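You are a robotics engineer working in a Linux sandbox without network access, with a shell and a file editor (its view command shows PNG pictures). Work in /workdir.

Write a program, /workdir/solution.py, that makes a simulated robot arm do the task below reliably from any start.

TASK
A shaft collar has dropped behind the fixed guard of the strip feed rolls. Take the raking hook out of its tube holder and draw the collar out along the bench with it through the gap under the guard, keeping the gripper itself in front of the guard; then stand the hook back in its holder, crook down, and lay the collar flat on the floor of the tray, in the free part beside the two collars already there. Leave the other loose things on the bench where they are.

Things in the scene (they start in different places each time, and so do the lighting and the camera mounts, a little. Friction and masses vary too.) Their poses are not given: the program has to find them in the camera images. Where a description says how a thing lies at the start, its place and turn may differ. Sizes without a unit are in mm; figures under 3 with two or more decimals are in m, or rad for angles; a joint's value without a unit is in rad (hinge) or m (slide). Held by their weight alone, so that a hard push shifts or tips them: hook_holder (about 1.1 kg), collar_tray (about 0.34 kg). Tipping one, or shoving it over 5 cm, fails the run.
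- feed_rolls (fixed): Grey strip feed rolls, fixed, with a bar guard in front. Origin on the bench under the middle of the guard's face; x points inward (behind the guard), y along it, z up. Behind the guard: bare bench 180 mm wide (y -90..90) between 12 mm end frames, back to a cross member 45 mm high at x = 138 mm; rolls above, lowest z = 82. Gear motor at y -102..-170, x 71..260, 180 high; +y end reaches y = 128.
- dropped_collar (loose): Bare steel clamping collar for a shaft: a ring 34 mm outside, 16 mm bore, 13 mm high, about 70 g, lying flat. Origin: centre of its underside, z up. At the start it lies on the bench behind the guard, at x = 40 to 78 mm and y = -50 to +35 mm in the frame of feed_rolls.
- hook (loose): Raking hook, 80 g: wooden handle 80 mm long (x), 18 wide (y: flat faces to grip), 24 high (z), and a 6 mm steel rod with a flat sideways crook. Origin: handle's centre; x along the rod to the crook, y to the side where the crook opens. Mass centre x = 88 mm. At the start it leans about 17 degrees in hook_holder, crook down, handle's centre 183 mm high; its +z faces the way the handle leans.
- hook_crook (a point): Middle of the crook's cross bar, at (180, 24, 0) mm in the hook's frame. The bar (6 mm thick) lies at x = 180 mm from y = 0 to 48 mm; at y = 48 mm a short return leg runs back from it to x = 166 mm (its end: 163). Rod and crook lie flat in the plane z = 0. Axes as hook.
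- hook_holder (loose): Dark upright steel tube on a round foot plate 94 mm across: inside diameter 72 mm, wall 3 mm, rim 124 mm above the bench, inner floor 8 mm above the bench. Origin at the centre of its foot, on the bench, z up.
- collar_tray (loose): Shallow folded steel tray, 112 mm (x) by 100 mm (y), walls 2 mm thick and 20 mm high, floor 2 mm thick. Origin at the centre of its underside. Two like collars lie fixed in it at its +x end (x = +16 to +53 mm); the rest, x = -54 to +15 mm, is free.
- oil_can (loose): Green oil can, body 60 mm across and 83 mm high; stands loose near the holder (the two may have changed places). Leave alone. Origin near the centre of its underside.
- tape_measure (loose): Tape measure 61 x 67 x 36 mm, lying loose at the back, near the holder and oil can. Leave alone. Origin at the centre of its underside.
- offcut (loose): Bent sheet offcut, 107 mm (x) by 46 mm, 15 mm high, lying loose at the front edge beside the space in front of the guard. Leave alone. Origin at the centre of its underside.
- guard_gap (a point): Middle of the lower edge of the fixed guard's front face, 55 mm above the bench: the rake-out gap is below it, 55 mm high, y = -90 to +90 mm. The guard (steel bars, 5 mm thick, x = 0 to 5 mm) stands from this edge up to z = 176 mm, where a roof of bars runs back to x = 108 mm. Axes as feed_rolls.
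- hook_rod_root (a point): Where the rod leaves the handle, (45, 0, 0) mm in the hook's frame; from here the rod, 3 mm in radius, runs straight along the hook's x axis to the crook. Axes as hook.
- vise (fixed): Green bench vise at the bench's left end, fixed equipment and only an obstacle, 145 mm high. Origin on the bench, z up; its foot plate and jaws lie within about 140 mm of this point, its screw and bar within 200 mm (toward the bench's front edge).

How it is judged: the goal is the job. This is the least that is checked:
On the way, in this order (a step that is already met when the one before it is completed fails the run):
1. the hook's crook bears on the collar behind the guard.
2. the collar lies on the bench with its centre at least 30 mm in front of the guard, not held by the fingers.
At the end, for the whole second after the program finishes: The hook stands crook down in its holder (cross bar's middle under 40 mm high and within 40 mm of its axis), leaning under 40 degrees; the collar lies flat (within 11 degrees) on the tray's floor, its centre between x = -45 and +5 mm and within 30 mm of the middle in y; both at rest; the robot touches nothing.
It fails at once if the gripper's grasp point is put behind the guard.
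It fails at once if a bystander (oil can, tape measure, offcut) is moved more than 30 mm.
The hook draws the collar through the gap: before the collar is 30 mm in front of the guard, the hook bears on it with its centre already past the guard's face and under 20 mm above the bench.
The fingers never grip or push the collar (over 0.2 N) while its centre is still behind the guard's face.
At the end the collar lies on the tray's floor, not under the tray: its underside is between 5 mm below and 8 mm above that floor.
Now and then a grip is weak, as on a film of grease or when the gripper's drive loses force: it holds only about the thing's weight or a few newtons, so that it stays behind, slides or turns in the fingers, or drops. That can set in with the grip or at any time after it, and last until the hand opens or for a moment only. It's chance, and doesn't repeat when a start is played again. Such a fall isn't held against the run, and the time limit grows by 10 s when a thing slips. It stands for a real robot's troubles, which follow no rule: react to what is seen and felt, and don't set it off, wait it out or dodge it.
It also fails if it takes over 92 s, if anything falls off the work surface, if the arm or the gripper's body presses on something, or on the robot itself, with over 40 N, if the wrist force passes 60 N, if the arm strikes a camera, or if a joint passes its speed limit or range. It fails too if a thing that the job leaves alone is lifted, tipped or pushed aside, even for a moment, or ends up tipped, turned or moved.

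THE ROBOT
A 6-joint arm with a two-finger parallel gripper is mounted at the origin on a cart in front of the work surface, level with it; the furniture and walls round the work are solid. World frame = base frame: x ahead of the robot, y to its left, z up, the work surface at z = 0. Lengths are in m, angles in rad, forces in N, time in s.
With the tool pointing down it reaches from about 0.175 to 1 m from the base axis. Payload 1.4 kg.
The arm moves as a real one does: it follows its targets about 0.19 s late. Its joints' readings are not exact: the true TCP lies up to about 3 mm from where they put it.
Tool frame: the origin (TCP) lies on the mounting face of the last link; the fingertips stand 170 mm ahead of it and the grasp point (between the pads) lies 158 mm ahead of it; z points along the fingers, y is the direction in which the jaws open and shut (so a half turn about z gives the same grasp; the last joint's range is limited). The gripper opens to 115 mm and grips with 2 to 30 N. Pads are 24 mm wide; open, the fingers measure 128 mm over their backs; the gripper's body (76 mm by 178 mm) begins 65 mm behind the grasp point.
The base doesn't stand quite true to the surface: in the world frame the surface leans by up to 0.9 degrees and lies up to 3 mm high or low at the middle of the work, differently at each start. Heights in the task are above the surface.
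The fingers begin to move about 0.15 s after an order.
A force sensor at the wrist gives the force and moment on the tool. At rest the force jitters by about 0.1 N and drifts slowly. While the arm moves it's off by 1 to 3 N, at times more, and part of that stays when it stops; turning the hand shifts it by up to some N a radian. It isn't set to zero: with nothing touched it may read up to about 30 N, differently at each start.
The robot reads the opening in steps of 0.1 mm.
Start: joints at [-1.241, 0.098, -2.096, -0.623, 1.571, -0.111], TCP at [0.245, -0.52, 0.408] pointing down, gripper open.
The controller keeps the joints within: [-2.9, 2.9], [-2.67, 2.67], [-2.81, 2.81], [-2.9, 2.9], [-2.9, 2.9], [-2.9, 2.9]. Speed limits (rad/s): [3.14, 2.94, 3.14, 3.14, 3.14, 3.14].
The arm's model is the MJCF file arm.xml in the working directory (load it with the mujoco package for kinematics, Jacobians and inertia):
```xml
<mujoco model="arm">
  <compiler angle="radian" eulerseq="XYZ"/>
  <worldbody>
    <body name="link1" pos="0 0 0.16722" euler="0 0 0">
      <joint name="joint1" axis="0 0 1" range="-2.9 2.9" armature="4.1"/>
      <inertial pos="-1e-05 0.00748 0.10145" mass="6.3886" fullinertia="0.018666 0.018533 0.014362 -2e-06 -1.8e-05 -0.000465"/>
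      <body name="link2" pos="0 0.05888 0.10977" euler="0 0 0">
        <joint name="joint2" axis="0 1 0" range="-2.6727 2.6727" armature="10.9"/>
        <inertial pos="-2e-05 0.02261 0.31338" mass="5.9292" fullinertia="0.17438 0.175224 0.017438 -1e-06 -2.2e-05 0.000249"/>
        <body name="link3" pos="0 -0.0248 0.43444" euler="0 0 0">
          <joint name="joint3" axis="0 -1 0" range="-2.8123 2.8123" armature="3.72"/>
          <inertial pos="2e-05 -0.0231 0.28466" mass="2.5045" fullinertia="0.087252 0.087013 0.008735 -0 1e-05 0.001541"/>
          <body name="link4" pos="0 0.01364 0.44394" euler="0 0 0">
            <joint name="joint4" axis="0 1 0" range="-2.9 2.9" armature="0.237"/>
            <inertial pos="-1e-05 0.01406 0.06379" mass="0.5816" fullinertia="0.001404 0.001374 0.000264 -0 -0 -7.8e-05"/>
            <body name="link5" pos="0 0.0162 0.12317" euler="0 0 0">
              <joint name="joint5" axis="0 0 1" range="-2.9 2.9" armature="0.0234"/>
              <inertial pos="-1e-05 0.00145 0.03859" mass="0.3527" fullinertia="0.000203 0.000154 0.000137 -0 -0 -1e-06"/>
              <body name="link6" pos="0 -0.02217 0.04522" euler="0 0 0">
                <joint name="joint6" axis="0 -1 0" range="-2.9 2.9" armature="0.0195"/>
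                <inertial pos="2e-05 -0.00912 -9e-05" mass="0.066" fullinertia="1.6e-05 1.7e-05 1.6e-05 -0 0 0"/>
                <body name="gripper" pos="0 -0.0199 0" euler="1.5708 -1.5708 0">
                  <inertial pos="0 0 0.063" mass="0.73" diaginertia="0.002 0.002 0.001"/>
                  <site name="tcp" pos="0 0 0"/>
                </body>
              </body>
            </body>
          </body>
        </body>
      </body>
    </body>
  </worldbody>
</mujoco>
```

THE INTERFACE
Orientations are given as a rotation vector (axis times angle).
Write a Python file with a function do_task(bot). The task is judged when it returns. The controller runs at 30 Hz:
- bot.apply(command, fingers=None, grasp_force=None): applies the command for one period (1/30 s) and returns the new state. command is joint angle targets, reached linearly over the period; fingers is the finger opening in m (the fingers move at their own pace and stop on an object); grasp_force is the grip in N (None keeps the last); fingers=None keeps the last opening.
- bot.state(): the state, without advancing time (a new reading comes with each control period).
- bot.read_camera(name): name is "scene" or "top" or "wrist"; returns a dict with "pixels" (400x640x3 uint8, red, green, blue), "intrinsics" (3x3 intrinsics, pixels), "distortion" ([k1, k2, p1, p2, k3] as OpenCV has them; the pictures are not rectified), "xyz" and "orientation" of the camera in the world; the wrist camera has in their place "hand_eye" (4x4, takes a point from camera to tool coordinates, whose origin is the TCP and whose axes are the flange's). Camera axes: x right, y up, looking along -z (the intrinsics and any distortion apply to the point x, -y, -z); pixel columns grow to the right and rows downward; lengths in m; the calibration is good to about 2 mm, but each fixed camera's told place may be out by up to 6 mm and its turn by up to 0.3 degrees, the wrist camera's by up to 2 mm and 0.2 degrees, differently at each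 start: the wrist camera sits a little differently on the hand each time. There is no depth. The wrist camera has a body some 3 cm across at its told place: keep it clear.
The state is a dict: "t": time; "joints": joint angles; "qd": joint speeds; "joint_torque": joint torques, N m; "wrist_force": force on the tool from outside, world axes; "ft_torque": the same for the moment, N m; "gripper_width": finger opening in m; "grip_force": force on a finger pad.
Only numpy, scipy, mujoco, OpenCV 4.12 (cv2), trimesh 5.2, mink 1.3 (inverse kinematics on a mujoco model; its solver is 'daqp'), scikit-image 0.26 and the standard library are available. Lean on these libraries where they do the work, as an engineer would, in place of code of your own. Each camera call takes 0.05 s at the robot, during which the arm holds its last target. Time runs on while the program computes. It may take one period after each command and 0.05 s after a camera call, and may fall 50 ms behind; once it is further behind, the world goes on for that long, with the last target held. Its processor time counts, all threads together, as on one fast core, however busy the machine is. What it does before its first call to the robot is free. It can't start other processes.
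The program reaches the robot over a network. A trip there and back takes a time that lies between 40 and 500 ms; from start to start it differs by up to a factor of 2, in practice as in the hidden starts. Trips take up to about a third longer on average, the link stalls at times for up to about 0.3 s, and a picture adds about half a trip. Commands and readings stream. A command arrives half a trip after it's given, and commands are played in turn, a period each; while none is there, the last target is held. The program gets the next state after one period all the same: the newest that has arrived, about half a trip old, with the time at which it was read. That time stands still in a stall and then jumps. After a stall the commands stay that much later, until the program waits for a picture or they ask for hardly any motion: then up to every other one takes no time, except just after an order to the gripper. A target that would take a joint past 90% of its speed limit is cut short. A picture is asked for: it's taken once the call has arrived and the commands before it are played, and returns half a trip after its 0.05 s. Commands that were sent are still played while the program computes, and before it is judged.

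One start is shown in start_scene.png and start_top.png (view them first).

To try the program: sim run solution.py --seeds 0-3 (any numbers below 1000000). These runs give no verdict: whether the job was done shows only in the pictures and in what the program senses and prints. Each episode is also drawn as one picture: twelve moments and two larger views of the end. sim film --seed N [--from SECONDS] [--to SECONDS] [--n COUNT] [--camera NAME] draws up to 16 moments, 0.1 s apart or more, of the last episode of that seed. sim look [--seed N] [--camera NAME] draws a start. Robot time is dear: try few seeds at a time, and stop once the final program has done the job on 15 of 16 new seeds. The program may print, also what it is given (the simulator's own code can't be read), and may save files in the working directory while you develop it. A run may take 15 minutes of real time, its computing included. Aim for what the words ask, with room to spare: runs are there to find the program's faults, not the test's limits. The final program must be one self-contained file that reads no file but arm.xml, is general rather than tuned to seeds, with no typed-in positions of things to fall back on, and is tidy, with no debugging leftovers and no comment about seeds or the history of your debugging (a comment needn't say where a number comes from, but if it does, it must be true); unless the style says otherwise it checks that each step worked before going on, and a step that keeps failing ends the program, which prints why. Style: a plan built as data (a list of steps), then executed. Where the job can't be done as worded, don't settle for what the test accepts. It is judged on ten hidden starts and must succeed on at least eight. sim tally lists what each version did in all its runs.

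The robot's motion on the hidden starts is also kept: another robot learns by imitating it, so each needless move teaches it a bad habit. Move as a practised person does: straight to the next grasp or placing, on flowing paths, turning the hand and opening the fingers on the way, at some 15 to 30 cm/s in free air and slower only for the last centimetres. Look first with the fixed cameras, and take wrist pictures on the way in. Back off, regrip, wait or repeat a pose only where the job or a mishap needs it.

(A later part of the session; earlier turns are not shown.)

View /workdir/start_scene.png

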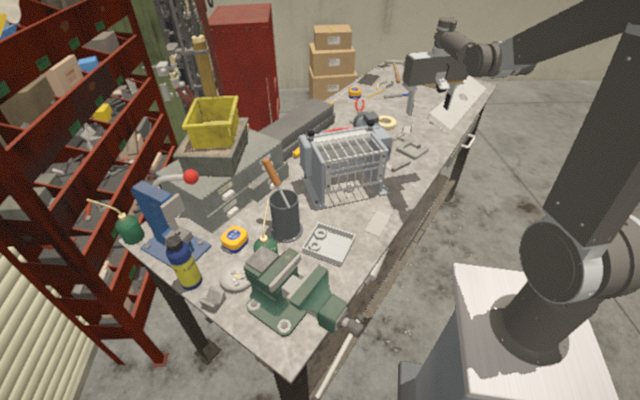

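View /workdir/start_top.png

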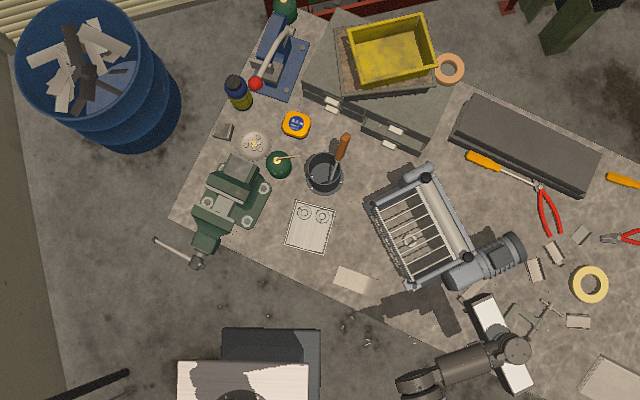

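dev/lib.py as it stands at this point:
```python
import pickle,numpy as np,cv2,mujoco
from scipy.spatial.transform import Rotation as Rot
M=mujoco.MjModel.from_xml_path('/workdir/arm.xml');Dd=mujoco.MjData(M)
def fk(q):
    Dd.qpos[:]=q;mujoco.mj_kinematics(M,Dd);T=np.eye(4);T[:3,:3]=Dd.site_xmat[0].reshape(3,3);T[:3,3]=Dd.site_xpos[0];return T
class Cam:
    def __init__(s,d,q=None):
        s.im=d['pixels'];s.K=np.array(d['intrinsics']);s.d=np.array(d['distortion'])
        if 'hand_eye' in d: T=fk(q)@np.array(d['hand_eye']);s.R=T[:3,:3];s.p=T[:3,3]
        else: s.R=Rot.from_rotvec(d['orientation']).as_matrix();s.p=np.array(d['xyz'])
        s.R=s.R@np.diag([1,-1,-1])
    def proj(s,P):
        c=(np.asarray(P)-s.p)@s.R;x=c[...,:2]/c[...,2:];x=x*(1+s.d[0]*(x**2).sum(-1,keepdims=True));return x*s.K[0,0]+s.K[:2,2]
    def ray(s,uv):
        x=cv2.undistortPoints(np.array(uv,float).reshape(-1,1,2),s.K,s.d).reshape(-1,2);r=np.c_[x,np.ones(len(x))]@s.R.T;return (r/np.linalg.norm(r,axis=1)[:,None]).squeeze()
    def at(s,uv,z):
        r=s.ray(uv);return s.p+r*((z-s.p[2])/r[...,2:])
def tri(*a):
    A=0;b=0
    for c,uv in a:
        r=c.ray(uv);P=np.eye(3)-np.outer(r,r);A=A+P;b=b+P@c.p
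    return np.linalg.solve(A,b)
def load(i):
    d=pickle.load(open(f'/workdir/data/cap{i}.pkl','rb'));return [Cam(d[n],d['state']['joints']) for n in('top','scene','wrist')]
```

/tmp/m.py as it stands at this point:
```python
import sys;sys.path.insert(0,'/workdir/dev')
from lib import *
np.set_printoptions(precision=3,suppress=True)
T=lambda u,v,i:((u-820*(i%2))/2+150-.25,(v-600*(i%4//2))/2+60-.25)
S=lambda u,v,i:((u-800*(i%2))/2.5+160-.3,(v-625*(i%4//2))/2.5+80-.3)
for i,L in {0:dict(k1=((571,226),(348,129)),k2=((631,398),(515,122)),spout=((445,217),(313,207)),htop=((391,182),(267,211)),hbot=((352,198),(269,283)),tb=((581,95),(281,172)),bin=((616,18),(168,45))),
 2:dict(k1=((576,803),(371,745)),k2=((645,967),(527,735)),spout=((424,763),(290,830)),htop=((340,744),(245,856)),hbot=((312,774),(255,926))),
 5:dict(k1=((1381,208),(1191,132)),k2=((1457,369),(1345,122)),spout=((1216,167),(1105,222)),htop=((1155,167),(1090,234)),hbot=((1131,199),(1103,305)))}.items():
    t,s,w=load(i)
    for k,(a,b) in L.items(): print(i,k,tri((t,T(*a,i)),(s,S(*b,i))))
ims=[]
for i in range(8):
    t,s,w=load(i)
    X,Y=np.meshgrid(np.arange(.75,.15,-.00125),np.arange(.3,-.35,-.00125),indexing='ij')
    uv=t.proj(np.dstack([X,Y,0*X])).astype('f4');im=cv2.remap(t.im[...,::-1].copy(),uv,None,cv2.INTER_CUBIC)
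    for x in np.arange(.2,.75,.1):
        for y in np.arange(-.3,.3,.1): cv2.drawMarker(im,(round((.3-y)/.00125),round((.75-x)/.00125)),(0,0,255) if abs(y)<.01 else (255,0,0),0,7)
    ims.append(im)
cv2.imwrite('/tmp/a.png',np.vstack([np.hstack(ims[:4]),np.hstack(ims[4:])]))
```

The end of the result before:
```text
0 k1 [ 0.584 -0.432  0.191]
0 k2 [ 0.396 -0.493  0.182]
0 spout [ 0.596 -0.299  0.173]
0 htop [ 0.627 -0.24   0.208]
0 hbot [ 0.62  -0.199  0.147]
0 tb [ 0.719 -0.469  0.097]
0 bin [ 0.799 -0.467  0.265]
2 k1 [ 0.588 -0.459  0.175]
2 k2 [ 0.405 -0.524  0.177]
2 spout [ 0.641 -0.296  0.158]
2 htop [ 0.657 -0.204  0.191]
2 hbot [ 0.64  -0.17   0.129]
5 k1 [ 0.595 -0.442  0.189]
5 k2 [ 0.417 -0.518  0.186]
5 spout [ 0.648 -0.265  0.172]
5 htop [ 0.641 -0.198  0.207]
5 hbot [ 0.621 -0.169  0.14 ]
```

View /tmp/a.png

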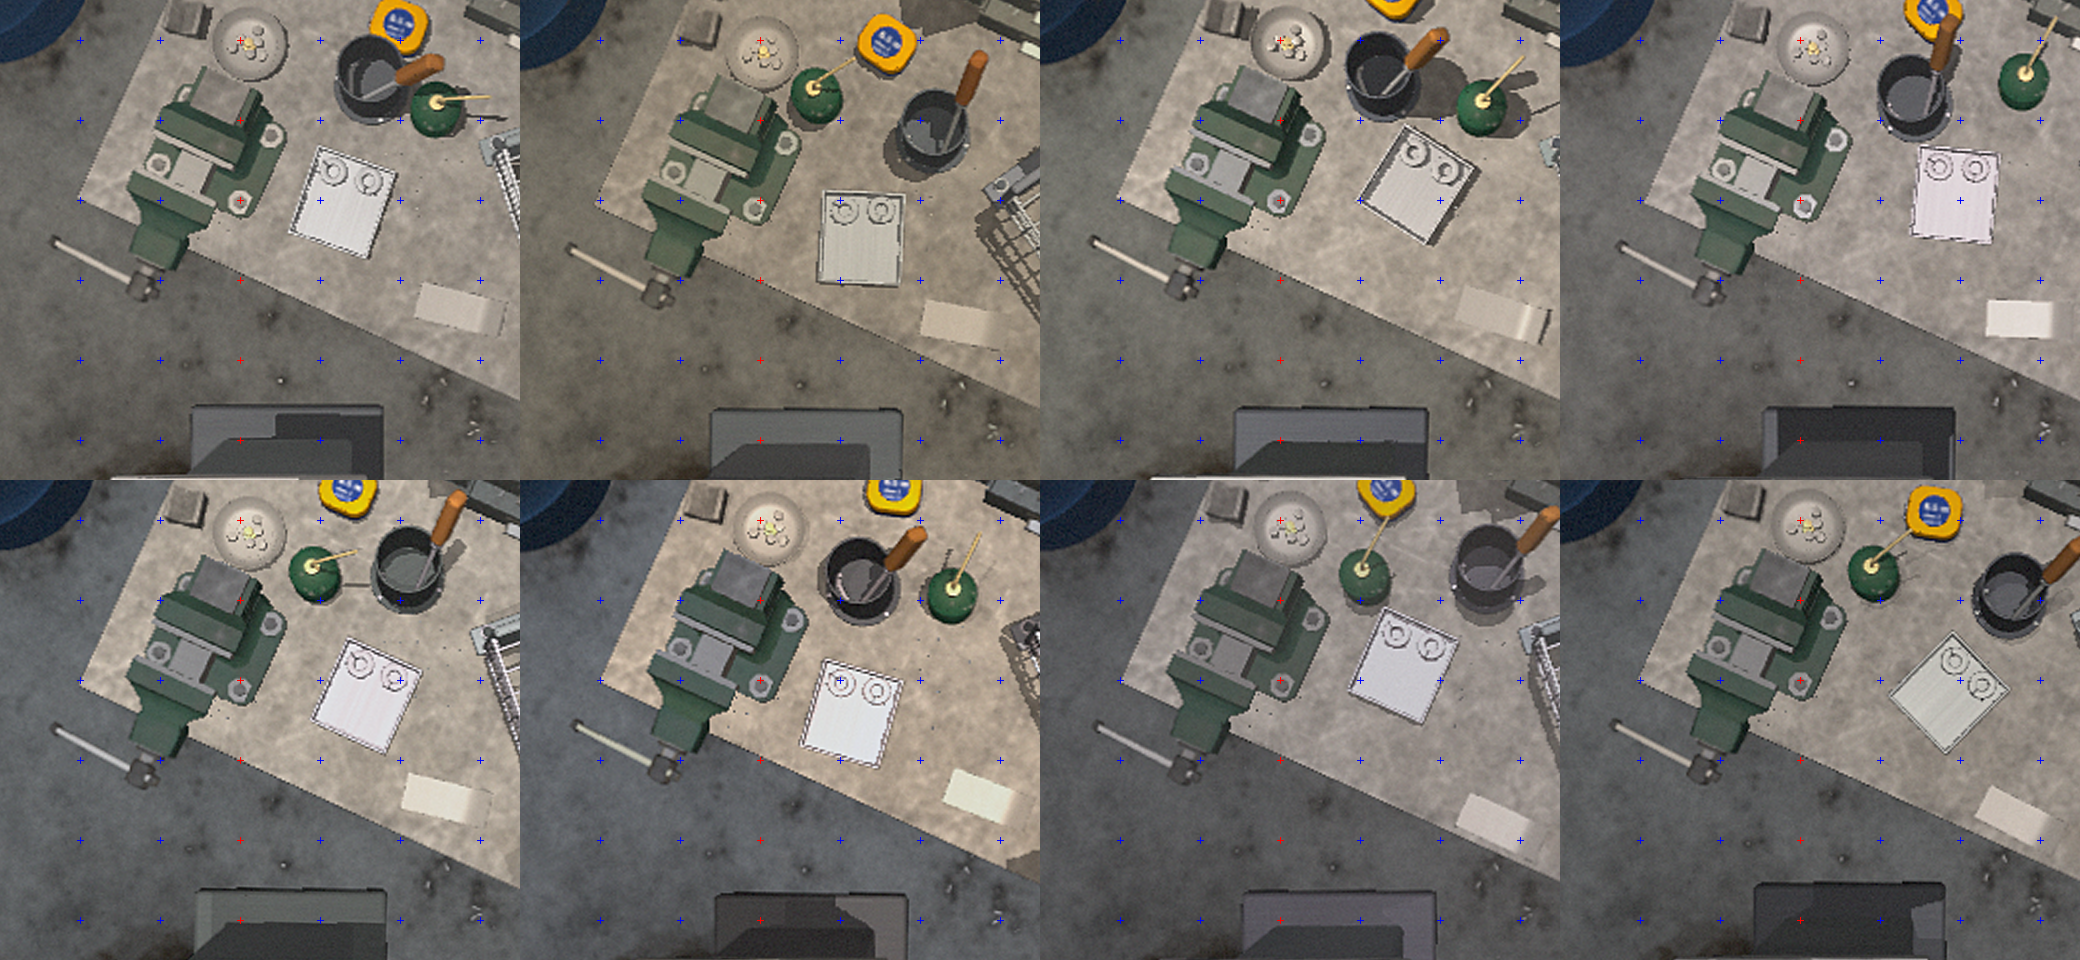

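```bash
cd /workdir; cat > dev/core0.py <<'E'
import numpy as np, mujoco, mink, pickle, time
from scipy.ndimage import convolve1d
DT=1/30
def frame(h,p):
    H=np.array([np.cos(h),np.sin(h),0]);U=np.array([0,0,1.])
    z=np.cos(p)*H-np.sin(p)*U;x=np.sin(p)*H+np.cos(p)*U
    return np.column_stack([x,np.cross(z,x),z])
class Arm:
    def __init__(s,bot):
        s.bot=bot;s.m=mujoco.MjModel.from_xml_path('arm.xml');s.c=mink.Configuration(s.m)
        s.task=mink.FrameTask('tcp','site',1,1);s.st=bot.state();s.q=np.array(s.st['joints']);s.c.update(s.q)
        T=s.c.get_transform_frame_to_world('tcp','site').as_matrix()
        h=np.arctan2(T[0,1],-T[1,1]);s.pose=np.r_[T[:3,3]+.158*T[:3,2],h,np.pi/2];s.log=[]
        print(s.pose,frame(h,np.pi/2)-T[:3,:3])
    def ik(s,p):
        R=frame(*p[3:]);s.task.set_target(mink.SE3.from_rotation_and_translation(mink.SO3.from_matrix(R),p[:3]-.158*R[:,2]))
        for _ in range(2): s.c.integrate_inplace(mink.solve_ik(s.c,[s.task],1,'daqp',1e-6),1)
        return s.c.q
    def tick(s,q,**k):
        s.q=q;s.st=s.bot.apply(q,**k);s.log.append((q,s.st))
    def move(s,*ps,v=.25,**k):
        P=np.array([s.pose,*ps]);d=np.diff(P,axis=0)
        t=np.r_[0,np.cumsum(np.maximum(np.linalg.norm(d[:,:3],axis=1)/v,np.linalg.norm(d[:,3:],axis=1)/1.5))]
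        ts=np.arange(-6,t[-1]/DT+8)*DT;X=np.column_stack([np.interp(ts,t,c) for c in P.T]);w=np.hanning(15)
        for p in convolve1d(X,w/w.sum(),axis=0,mode='nearest'): s.tick(s.ik(p),**k);k={}
        s.pose=P[-1]
    def wait(s,n,**k):
        for _ in range(n): s.tick(s.q,**k);k={}
E
cat dev/core0.py - > ex.py <<'E'
def do_task(bot):
    a=Arm(bot);r=np.radians;out=[]
    for n in('top','scene'): out.append((bot.read_camera(n),a.q))
    def shot():
        a.wait(12);t=a.st['t'];d=bot.read_camera('wrist');a.wait(1);out.append((d,a.st['joints']));print(t,a.st['t'],np.round(a.q,2),np.round(a.q-a.st['joints'],4))
    for p in ([.45,-.42,.26,r(-65),r(90)],[.48,-.3,.26,r(-40),r(75)],[.56,-.22,.30,r(60),r(90)],[.59,-.19,.29,r(140),r(113)],[.45,-.2,.25,r(0),r(90)]):
        a.move(p);shot()
    a.move([.40,-.2,.25,r(-65),r(65)],[.39,-.19,.09,r(-65),r(55)]);shot()
    a.move([.43,-.29,.07,r(-65),r(48)]);shot()
    pickle.dump((out,a.log),open('data/ex_%d.pkl'%(out[0][0]['xyz'][0]*1e4),'wb'))
E
sim run ex.py --seeds 0-1; ls data pics
```

```text
seed 0: ran (15.98 s)
  peaks (forces smoothed over 0.04 s; joint_speed as a share of its limit): {'wrist_N': 0.82, 'joint_speed': 0.53}
  printed:
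    [ 0.24508888 -0.51933617  0.24947902 -1.12999517  1.57079633] [[ 3.65789673e-07 -2.12280942e-08  5.92061121e-04]
     [-1.71325797e-06 -1.00145575e-08 -1.76281550e-03]
     [ 1.84691942e-03  2.16664516e-04 -1.72902893e-06]]
    2.0167 2.1833 [-0.85  0.17 -1.99 -0.58  1.57  0.28] [ 0.0007  0.0004  0.0003  0.0001 -0.      0.    ]
    3.55 3.7 [-0.67  0.05 -2.27 -1.01  1.56  0.03] [ 0.0007 -0.0005 -0.0005 -0.0003  0.0001 -0.0001]
    5.775 5.9333 [-0.48  0.09 -1.97 -0.49  1.57 -1.53] [ 0.0004  0.0002  0.0003  0.0001 -0.0001 -0.0001]
    7.7917 7.95 [-0.37  0.13 -2.17 -1.11  1.45 -2.84] [-0.0002  0.0001 -0.0004 -0.0004  0.0001 -0.0002]
    10.4833 10.6583 [-0.55 -0.09 -2.29 -0.62  1.57 -0.55] [-0.0003 -0.0006 -0.0004 -0.0002  0.0001  0.0003]
    12.9917 13.15 [-0.43  0.69 -2.63 -2.24  1.19  0.61] [ 0.0002  0.004   0.0002 -0.0003 -0.0001 -0.    ]
    14.4833 14.6417 [-0.58  0.87 -2.41 -2.36  1.21  0.43] [-0.0006  0.0014  0.0005  0.      0.     -0.    ]
seed 1: ran (15.89 s)
  peaks (forces smoothed over 0.04 s; joint_speed as a share of its limit): {'wrist_N': 0.82, 'joint_speed': 0.53}
  printed:
    [ 0.24508083 -0.51932401  0.24910266 -1.13001159  1.57079633] [[ 6.80903903e-07 -3.65540871e-08  8.04446523e-04]
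     [-3.10149040e-06 -1.72440087e-08 -2.37166329e-03]
     [ 2.48818938e-03  2.84314216e-04 -3.13596541e-06]]
    2.0083 2.1583 [-0.85  0.17 -1.99 -0.58  1.57  0.28] [0.0008 0.0004 0.0003 0.0001 0.     0.    ]
    3.525 3.6667 [-0.67  0.05 -2.27 -1.01  1.56  0.03] [ 0.0007 -0.0005 -0.0005 -0.0003  0.0001 -0.0001]
    5.7333 5.8833 [-0.48  0.09 -1.97 -0.49  1.57 -1.53] [ 0.0004  0.0002  0.0003  0.0002 -0.0001 -0.0001]
    7.75 7.9 [-0.37  0.13 -2.17 -1.11  1.45 -2.84] [-0.0002  0.0002 -0.0004 -0.0004  0.0001 -0.0002]
    10.4333 10.5833 [-0.55 -0.09 -2.29 -0.62  1.57 -0.55] [-0.0003 -0.0005 -0.0003 -0.0002  0.0001  0.0002]
    12.9167 13.0667 [-0.43  0.69 -2.63 -2.24  1.19  0.61] [ 0.0002  0.0042  0.0002 -0.0003 -0.0001 -0.    ]
    14.4 14.55 [-0.58  0.87 -2.41 -2.36  1.21  0.43] [-0.0006  0.0014  0.0005  0.      0.     -0.    ]
seed 0 drawn, picture: /workdir/pics/film_10_0.png
seed 1 drawn, picture: /workdir/pics/film_10_1.png
2 run
data:
cap0.pkl
cap1.pkl
cap2.pkl
cap3.pkl
cap4.pkl
cap5.pkl
cap6.pkl
cap7.pkl
ex_3861.pkl
ex_4033.pkl

pics:
film_10_0.png
film_10_1.png
```

```bash
cd /workdir; cat > /tmp/m.py <<'E'
import sys;sys.path.insert(0,'/workdir/dev')
from lib import *
for f,o in(('3861','a'),('4033','b')):
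    out,log=pickle.load(open(f'data/ex_{f}.pkl','rb'))
    ims=[d['pixels'][...,::-1] for d,q in out[1:]]+[out[0][0]['pixels'][...,::-1]]
    cv2.imwrite(f'/tmp/{o}.png',np.vstack([np.hstack(ims[i:i+3]) for i in(0,3,6)]))
np.set_printoptions(precision=2,suppress=True,linewidth=170)
for q,s in log[-130::2]: print('%.2f'%s['t'],fk(q)[:3,3]*1e3,(fk(s['joints'])-fk(q))[:3,3]*1e3,s['wrist_force'],s['ft_torque'])
E
python /tmp/m.py
```

View /tmp/a.png

View /tmp/b.png

View /workdir/pics/film_10_0.png

```text
9.90 [ 450.36 -199.98  408.07] [14.16  1.78  1.88] [ 3.79 -4.57 -5.49] [-0.01  0.06 -0.07]
9.97 [ 450.02 -200.    408.  ] [8.63 1.06 0.71] [ 3.38 -4.29 -6.17] [ 0.    0.07 -0.06]
10.03 [ 450. -200.  408.] [ 4.49  0.65 -0.14] [ 4.28 -4.92 -5.4 ] [ 0.01  0.06 -0.06]
10.09 [ 450. -200.  408.] [ 2.3   0.42 -0.52] [ 4.71 -4.69 -5.23] [ 0.    0.07 -0.07]
10.17 [ 450. -200.  408.] [ 1.    0.2  -0.59] [ 4.05 -4.71 -4.51] [ 0.    0.06 -0.06]
10.23 [ 450. -200.  408.] [ 0.68  0.04 -0.39] [ 4.33 -5.12 -4.62] [ 0.01  0.06 -0.06]
10.30 [ 450. -200.  408.] [ 0.62 -0.05 -0.2 ] [ 4.6  -5.23 -5.05] [ 0.02  0.05 -0.06]
10.37 [ 450. -200.  408.] [ 0.54 -0.05 -0.16] [ 4.21 -5.06 -5.16] [-0.    0.05 -0.05]
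10.43 [ 450. -200.  408.] [ 0.41 -0.01 -0.18] [ 4.39 -5.   -4.76] [ 0.02  0.06 -0.06]
10.62 [ 450. -200.  408.] [ 0.15  0.04 -0.09] [ 4.57 -4.78 -5.14] [ 0.02  0.07 -0.06]
10.68 [ 449.8 -200.   408. ] [ 0.3   0.03 -0.03] [ 4.19 -5.12 -5.09] [ 0.03  0.06 -0.08]
10.75 [ 448.5  -199.99  408.  ] [ 1.58  0.   -0.  ] [ 4.44 -4.81 -5.08] [ 0.02  0.05 -0.06]
10.82 [ 444.97 -199.86  407.97] [ 5.02 -0.14  0.05] [ 4.21 -4.76 -5.19] [ 0.01  0.06 -0.06]
10.88 [ 438.75 -199.3   407.86] [10.81 -0.76  0.27] [ 4.48 -5.22 -5.16] [ 0.    0.05 -0.06]
10.95 [ 430.44 -197.85  407.58] [17.66 -2.26  0.73] [ 4.87 -4.63 -4.35] [ 0.01  0.05 -0.05]
11.02 [ 421.34 -195.31  407.08] [23.52 -4.69  1.36] [ 4.1  -5.69 -4.7 ] [ 0.02  0.05 -0.04]
11.08 [ 412.49 -191.75  406.37] [27.02 -7.68  2.04] [ 3.03 -6.12 -3.34] [ 0.01  0.07 -0.06]
11.15 [ 404.24 -187.31  405.46] [ 28.1  -10.75   2.68] [ 4.68 -6.16 -5.26] [ 0.03  0.08 -0.04]
11.22 [ 396.71 -182.06  404.35] [ 27.38 -13.65   3.22] [ 4.11 -5.67 -3.94] [ 0.04  0.1  -0.06]
11.28 [ 390.01 -176.12  403.04] [ 25.59 -16.29   3.76] [ 3.83 -5.86 -3.96] [ 0.06  0.11 -0.05]
11.35 [ 384.24 -169.6   401.53] [ 23.15 -18.65   4.36] [ 3.92 -5.92 -4.05] [ 0.07  0.14 -0.06]
11.42 [ 379.5  -162.65  399.83] [ 20.17 -20.97   4.97] [ 3.9  -7.27 -5.28] [ 0.09  0.15 -0.06]
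11.47 [ 375.84 -155.46  397.69] [ 17.69 -23.51   5.97] [ 3.11 -8.43 -5.  ] [ 0.12  0.14 -0.06]
11.55 [ 373.24 -148.52  393.88] [ 13.45 -23.59   8.05] [ 2.07 -9.23 -2.5 ] [ 0.15  0.14 -0.03]
11.62 [ 371.36 -142.41  386.65] [ 10.3  -23.02  13.47] [ 0.71 -8.92 -3.88] [ 0.18  0.14 -0.05]
11.68 [ 369.66 -137.42  375.07] [  7.89 -21.05  23.13] [ 0.72 -9.67 -3.6 ] [ 0.22  0.16 -0.05]
11.75 [ 367.79 -133.41  359.72] [  6.64 -18.32  35.37] [ 1.5  -9.35 -2.24] [ 0.23  0.13 -0.04]
11.82 [ 365.75 -129.93  342.31] [  6.36 -15.69  47.04] [ 1.54 -7.97 -2.04] [ 0.25  0.13 -0.01]
11.88 [ 363.65 -126.61  324.37] [  6.59 -13.82  55.58] [-0.21 -7.84 -0.75] [ 0.26  0.13 -0.04]
11.95 [ 361.56 -123.31  306.35] [  6.98 -12.78  60.34] [ 1.51 -9.07 -1.2 ] [ 0.29  0.11 -0.03]
12.02 [ 359.48 -120.04  288.3 ] [  7.37 -12.34  62.21] [ 3.01 -9.53 -2.87] [ 0.3   0.12 -0.02]
12.08 [ 357.41 -116.8   270.22] [  7.7  -12.21  62.56] [ 1.68 -8.15 -4.82] [ 0.32  0.13 -0.02]
12.15 [ 355.44 -113.7   252.76] [  7.91 -12.09  61.79] [ 0.63 -7.99 -3.43] [ 0.33  0.12 -0.  ]
12.22 [ 353.75 -111.06  237.77] [  7.79 -11.58  58.48] [ 1.43 -8.16 -1.09] [ 0.32  0.15 -0.01]
12.28 [ 352.56 -109.21  227.18] [  7.02 -10.27  50.75] [ 0.61 -8.37 -3.47] [ 0.34  0.15 -0.02]
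12.35 [ 351.94 -108.24  221.56] [ 5.5  -8.15 38.47] [ 1.5  -8.25 -3.54] [ 0.37  0.14 -0.01]
12.42 [ 351.73 -107.91  219.67] [ 3.8  -5.79 24.35] [-0.25 -8.7  -1.69] [ 0.38  0.15 -0.02]
12.48 [ 351.7  -107.87  219.43] [ 2.27 -3.75 12.1 ] [-0.69 -7.58 -2.89] [ 0.39  0.16 -0.01]
12.55 [ 351.7  -107.87  219.43] [ 1.1  -2.31  4.17] [ 0.82 -7.65 -2.27] [ 0.39  0.15 -0.02]
12.62 [ 351.7  -107.87  219.43] [ 0.35 -1.44  0.51] [ 0.6 -7.8 -2.6] [ 0.37  0.15 -0.02]
12.68 [ 351.7  -107.87  219.43] [-0.   -0.96 -0.1 ] [ 0.13 -7.84 -2.35] [ 0.37  0.14 -0.01]
12.75 [ 351.7  -107.87  219.43] [-0.05 -0.68  0.81] [-0.15 -8.37 -1.85] [ 0.36  0.13 -0.03]
12.82 [ 351.7  -107.87  219.43] [-0.01 -0.48  1.44] [ 0.4  -7.74 -2.42] [ 0.37  0.14 -0.03]
12.88 [ 351.7  -107.87  219.43] [ 0.06 -0.36  1.73] [ 0.44 -7.89 -2.43] [ 0.36  0.15 -0.02]
13.07 [ 351.7  -107.87  219.43] [ 0.13 -0.15  1.45] [ 0.3  -7.87 -2.39] [ 0.37  0.15 -0.02]
13.13 [ 351.72 -107.91  219.41] [ 0.07 -0.05  1.03] [ 0.28 -7.68 -2.01] [ 0.36  0.14 -0.01]
13.20 [ 352.03 -108.72  219.12] [-0.28  0.8   0.94] [ 0.09 -7.99 -2.24] [ 0.39  0.14 -0.01]
13.27 [ 353.22 -111.78  218.01] [-1.49  3.88  1.79] [ 0.4  -7.42 -2.55] [ 0.37  0.13 -0.03]
13.33 [ 355.76 -118.3   215.63] [-3.91 10.33  3.99] [ 0.35 -7.44 -2.41] [ 0.39  0.15 -0.  ]
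13.40 [ 359.65 -128.3   211.97] [-7.34 19.36  7.35] [ 0.05 -7.54 -2.44] [ 0.39  0.15 -0.02]
13.47 [ 364.43 -140.59  207.45] [-10.9   28.51  11.  ] [-0.37 -7.97 -1.92] [ 0.4   0.16 -0.02]
13.53 [ 369.53 -153.66  202.61] [-13.54  35.55  13.86] [-0.62 -6.74 -2.5 ] [ 0.4   0.14 -0.01]
13.60 [ 374.56 -166.58  197.8 ] [-14.84  39.5   15.32] [-0.38 -8.21 -2.61] [ 0.41  0.16 -0.01]
13.67 [ 379.07 -178.14  193.46] [-14.8   40.07  15.25] [ 1.27 -7.14 -2.69] [ 0.39  0.15 -0.03]
13.73 [ 382.45 -186.83  190.19] [-13.35  36.69  13.61] [ 0.2  -7.26 -2.4 ] [ 0.38  0.15 -0.02]
13.80 [ 384.42 -191.87  188.29] [-10.54  29.56  10.56] [ 0.37 -8.87 -2.77] [ 0.4   0.15 -0.02]
13.87 [ 385.18 -193.83  187.55] [-7.04 20.4   6.75] [ 0.96 -7.74 -2.75] [ 0.39  0.15 -0.01]
13.93 [ 385.32 -194.18  187.42] [-3.85 11.82  3.22] [-0.05 -7.37 -2.2 ] [ 0.39  0.16 -0.03]
14.00 [ 385.32 -194.18  187.42] [-1.76  5.84  0.81] [ 0.15 -7.96 -2.47] [ 0.4   0.16 -0.02]
14.07 [ 385.32 -194.18  187.42] [-0.89  2.75 -0.16] [-0.12 -7.74 -2.1 ] [ 0.42  0.16 -0.02]
14.13 [ 385.32 -194.18  187.42] [-0.7   1.56 -0.12] [-0.22 -7.02 -2.42] [ 0.43  0.18 -0.03]
14.20 [ 385.32 -194.18  187.42] [-0.66  1.19  0.13] [ 0.06 -6.89 -1.99] [ 0.42  0.18 -0.03]
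14.27 [ 385.32 -194.18  187.42] [-0.52  1.    0.26] [-0.12 -7.08 -2.21] [ 0.42  0.16 -0.03]
14.33 [ 385.32 -194.18  187.42] [-0.3   0.8   0.37] [-0.27 -7.2  -2.26] [ 0.42  0.14 -0.01]
14.40 [ 385.32 -194.18  187.42] [-0.1   0.59  0.46] [-0.2  -6.82 -2.18] [ 0.42  0.16 -0.02]
```

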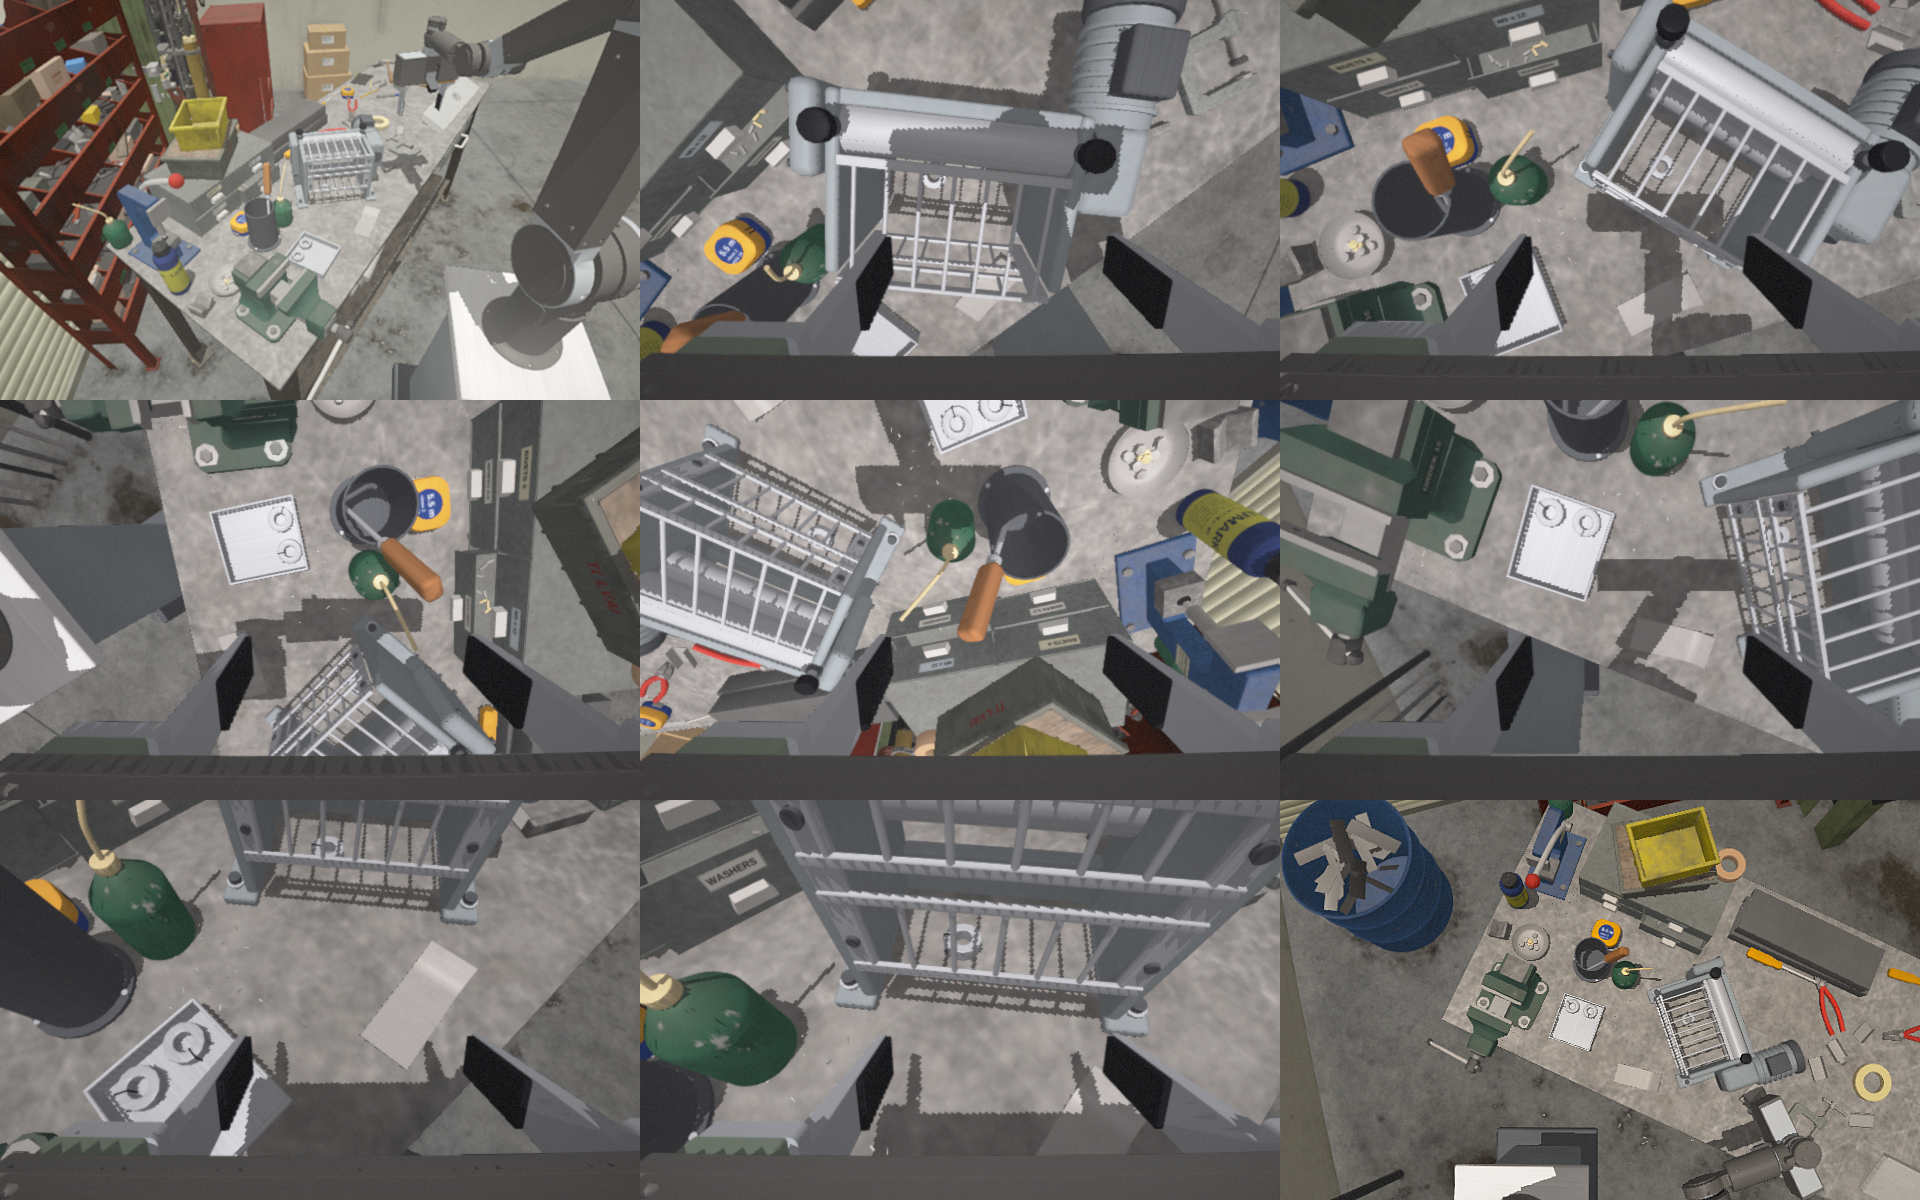

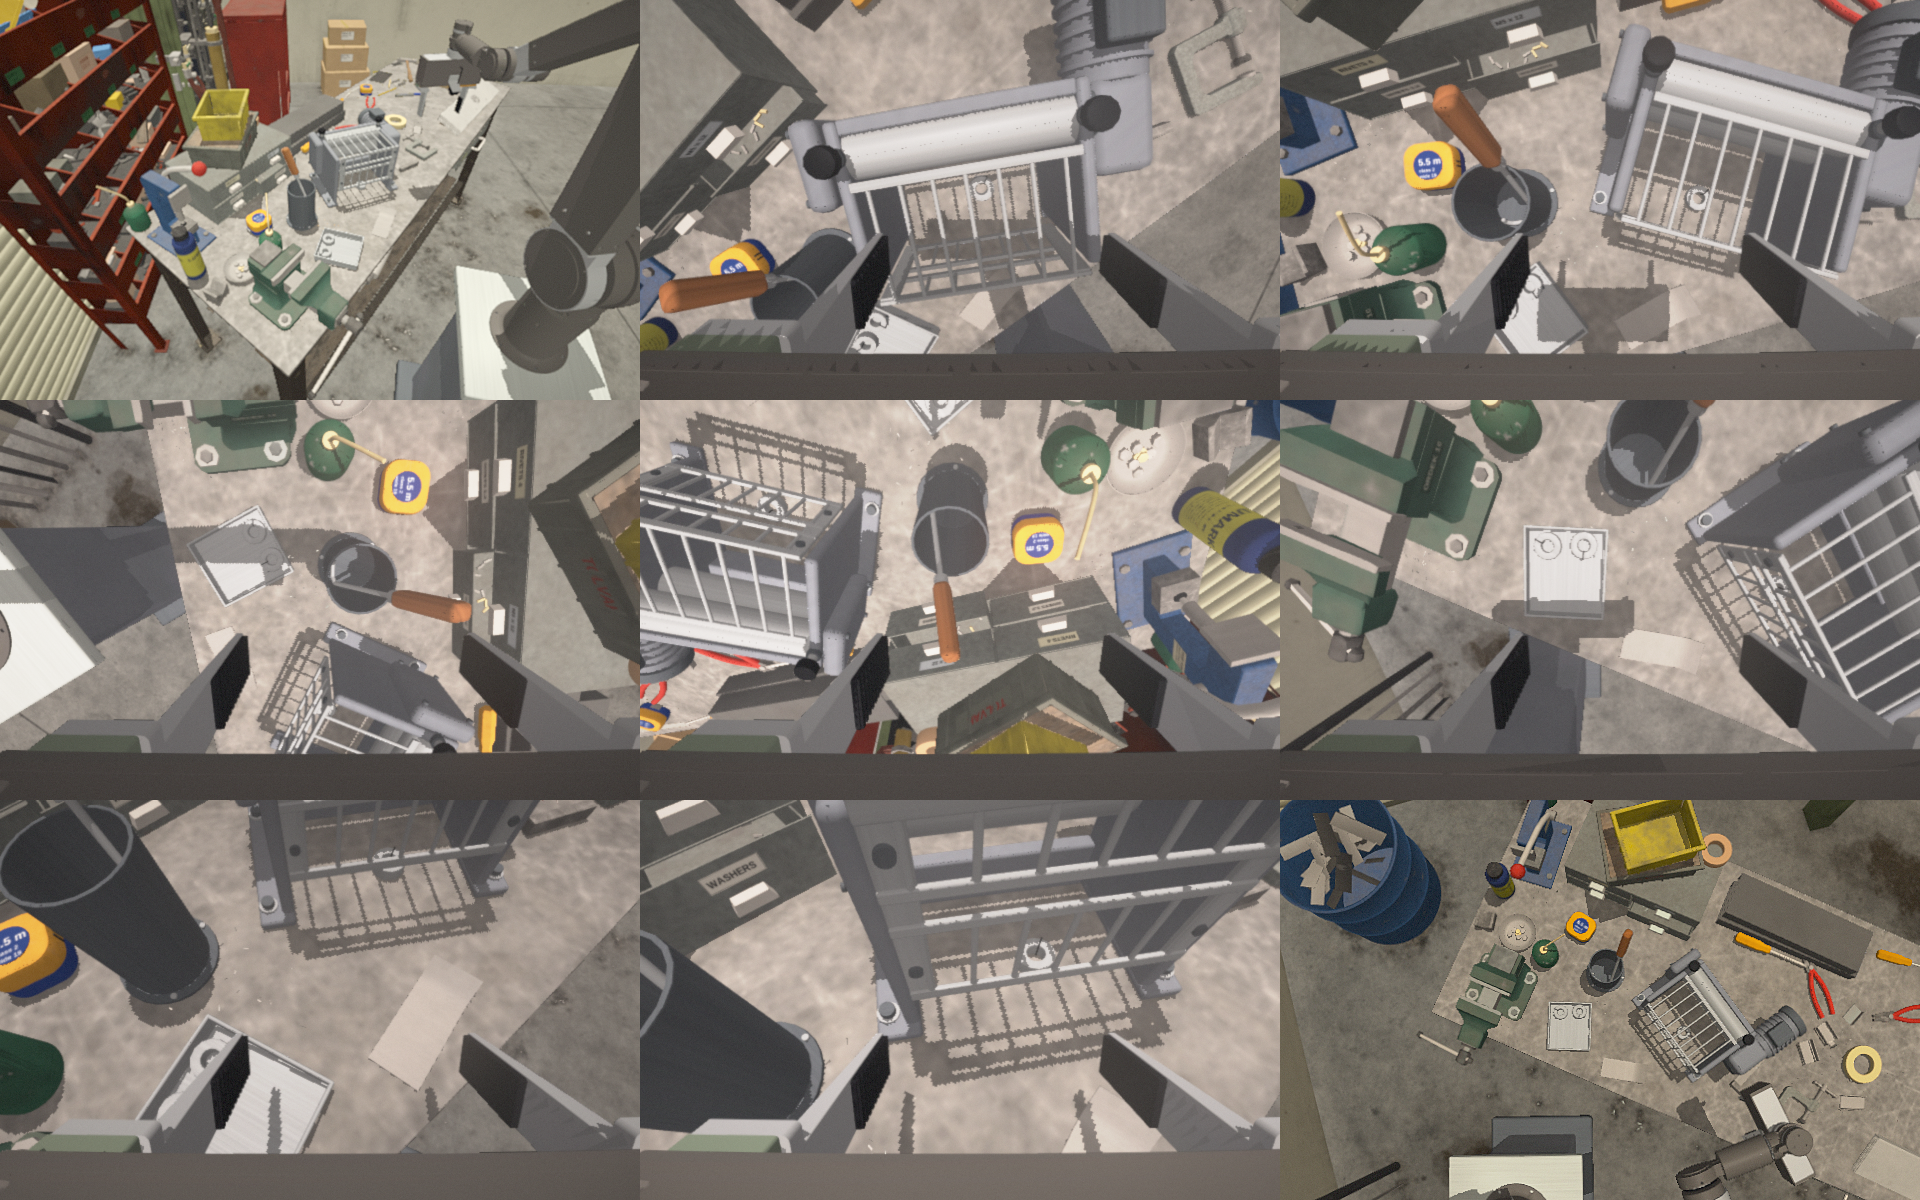

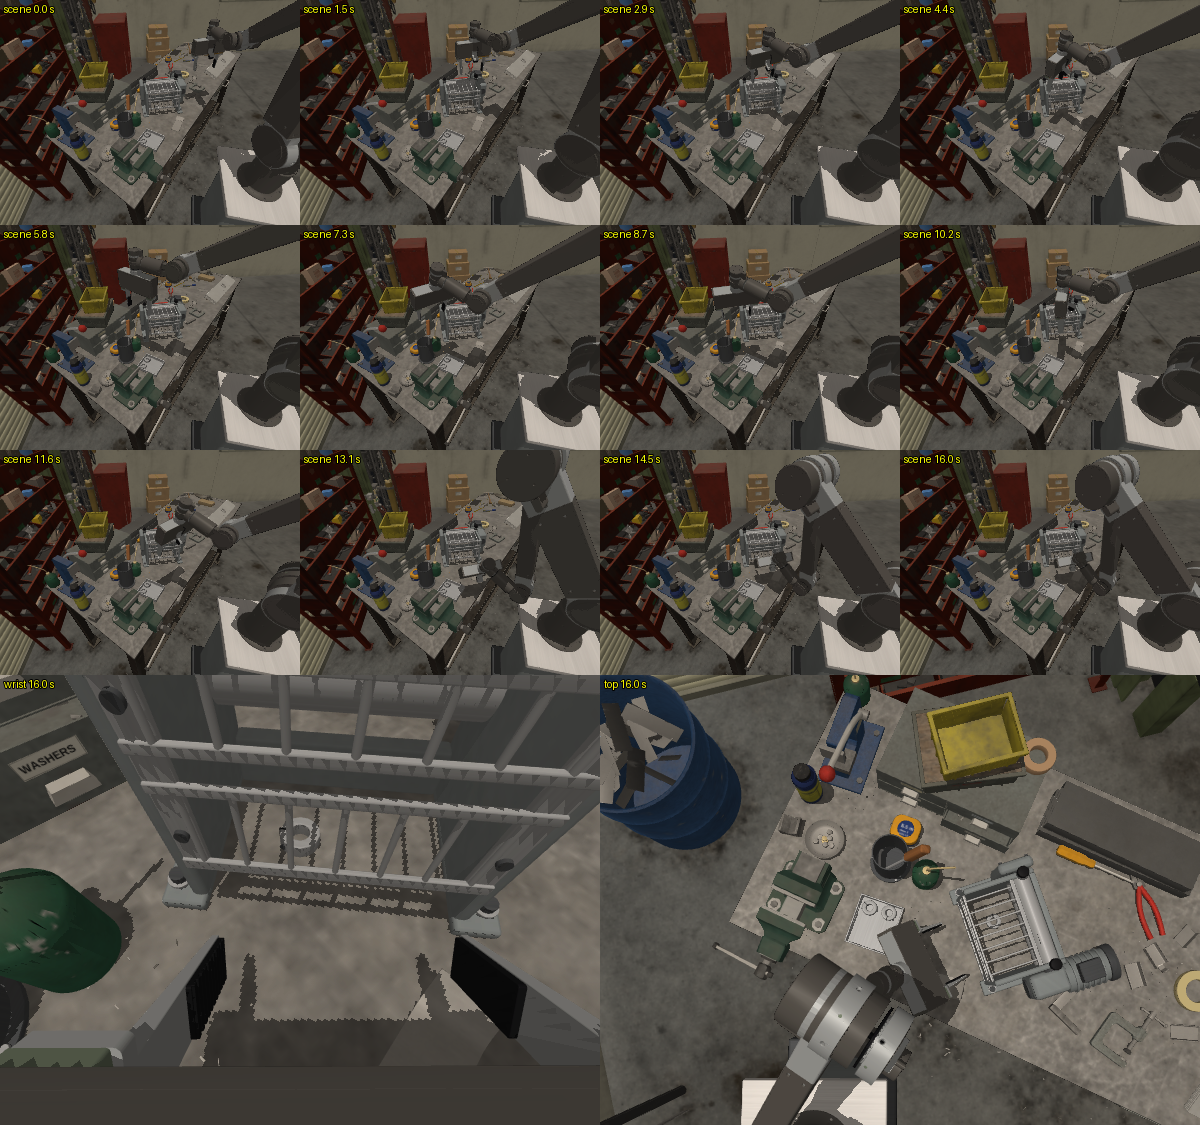

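```bash
cd /workdir; cat >> dev/lib.py <<'E'
def loadex(f):
    out,log=pickle.load(open(f'/workdir/data/ex_{f}.pkl','rb'));return [Cam(d,q) for d,q in out]
def rect(c,o,a,b,ra,rb,res=.0005,grid=.02):
    A,B=np.meshgrid(np.arange(*ra,res),np.arange(*rb,res))
    uv=c.proj(o+A[...,None]*a+B[...,None]*b).astype('f4');im=cv2.remap(c.im[...,::-1].copy(),uv,None,cv2.INTER_CUBIC)
    for x in np.arange(-.3,.3,grid):
        for y in np.arange(-.3,.3,grid): cv2.circle(im,(round((x-ra[0])/res),round((y-rb[0])/res)),2 if abs(x)<1e-6 or abs(y)<1e-6 else 1,(0,0,255),-1)
    return im
E
cat > /tmp/m.py <<'E'
import sys;sys.path.insert(0,'/workdir/dev')
from lib import *
np.set_printoptions(precision=4,suppress=True)
C=loadex(3861)
k1=tri((C[2],(815-640,125)),(C[3],(1673-1280,22)));k2=tri((C[2],(1097-640,157)),(C[3],(1890-1280,157)),(C[5],(807-640,684-400)))
b1=tri((C[7],(234,879-800)),(C[8],(857-640,940-800+40)),(C[6],(1720-1280,481-400)),(C[5],(891-640,538-400)))
b2=tri((C[7],(469,898-800)),(C[8],(1135-640,1003-800)),(C[5],(710-640,437-400)))
print(k1,k2,b1,b2)
y=k1-k2;y[2]=0;y/=np.linalg.norm(y);z=np.array([0,0,1.]);x=np.cross(y,z);o=(k1+k2)/2-.125*x;o[2]=0
print(o,np.degrees(np.arctan2(x[1],x[0])))
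R=[rect(C[i],o+.174*z,-y,-x,(-.14,.14),(-.17,.03)) for i in(2,3,0)]
F=[rect(C[i],o,-y,-z,(-.14,.14),(-.19,.01)) for i in(7,8,5)]
cv2.imwrite('/tmp/a.png',np.vstack([np.hstack(R),np.hstack(F)]))
E
python /tmp/m.py
```

View /tmp/a.png

```text
[ 0.5834 -0.4302  0.1938] [ 0.4873 -0.4237  0.2683] [ 0.5667 -0.3228  0.0072] [ 0.3523 -0.384   0.0214]
[ 0.5438 -0.3022  0.    ] -93.89653848416047
```

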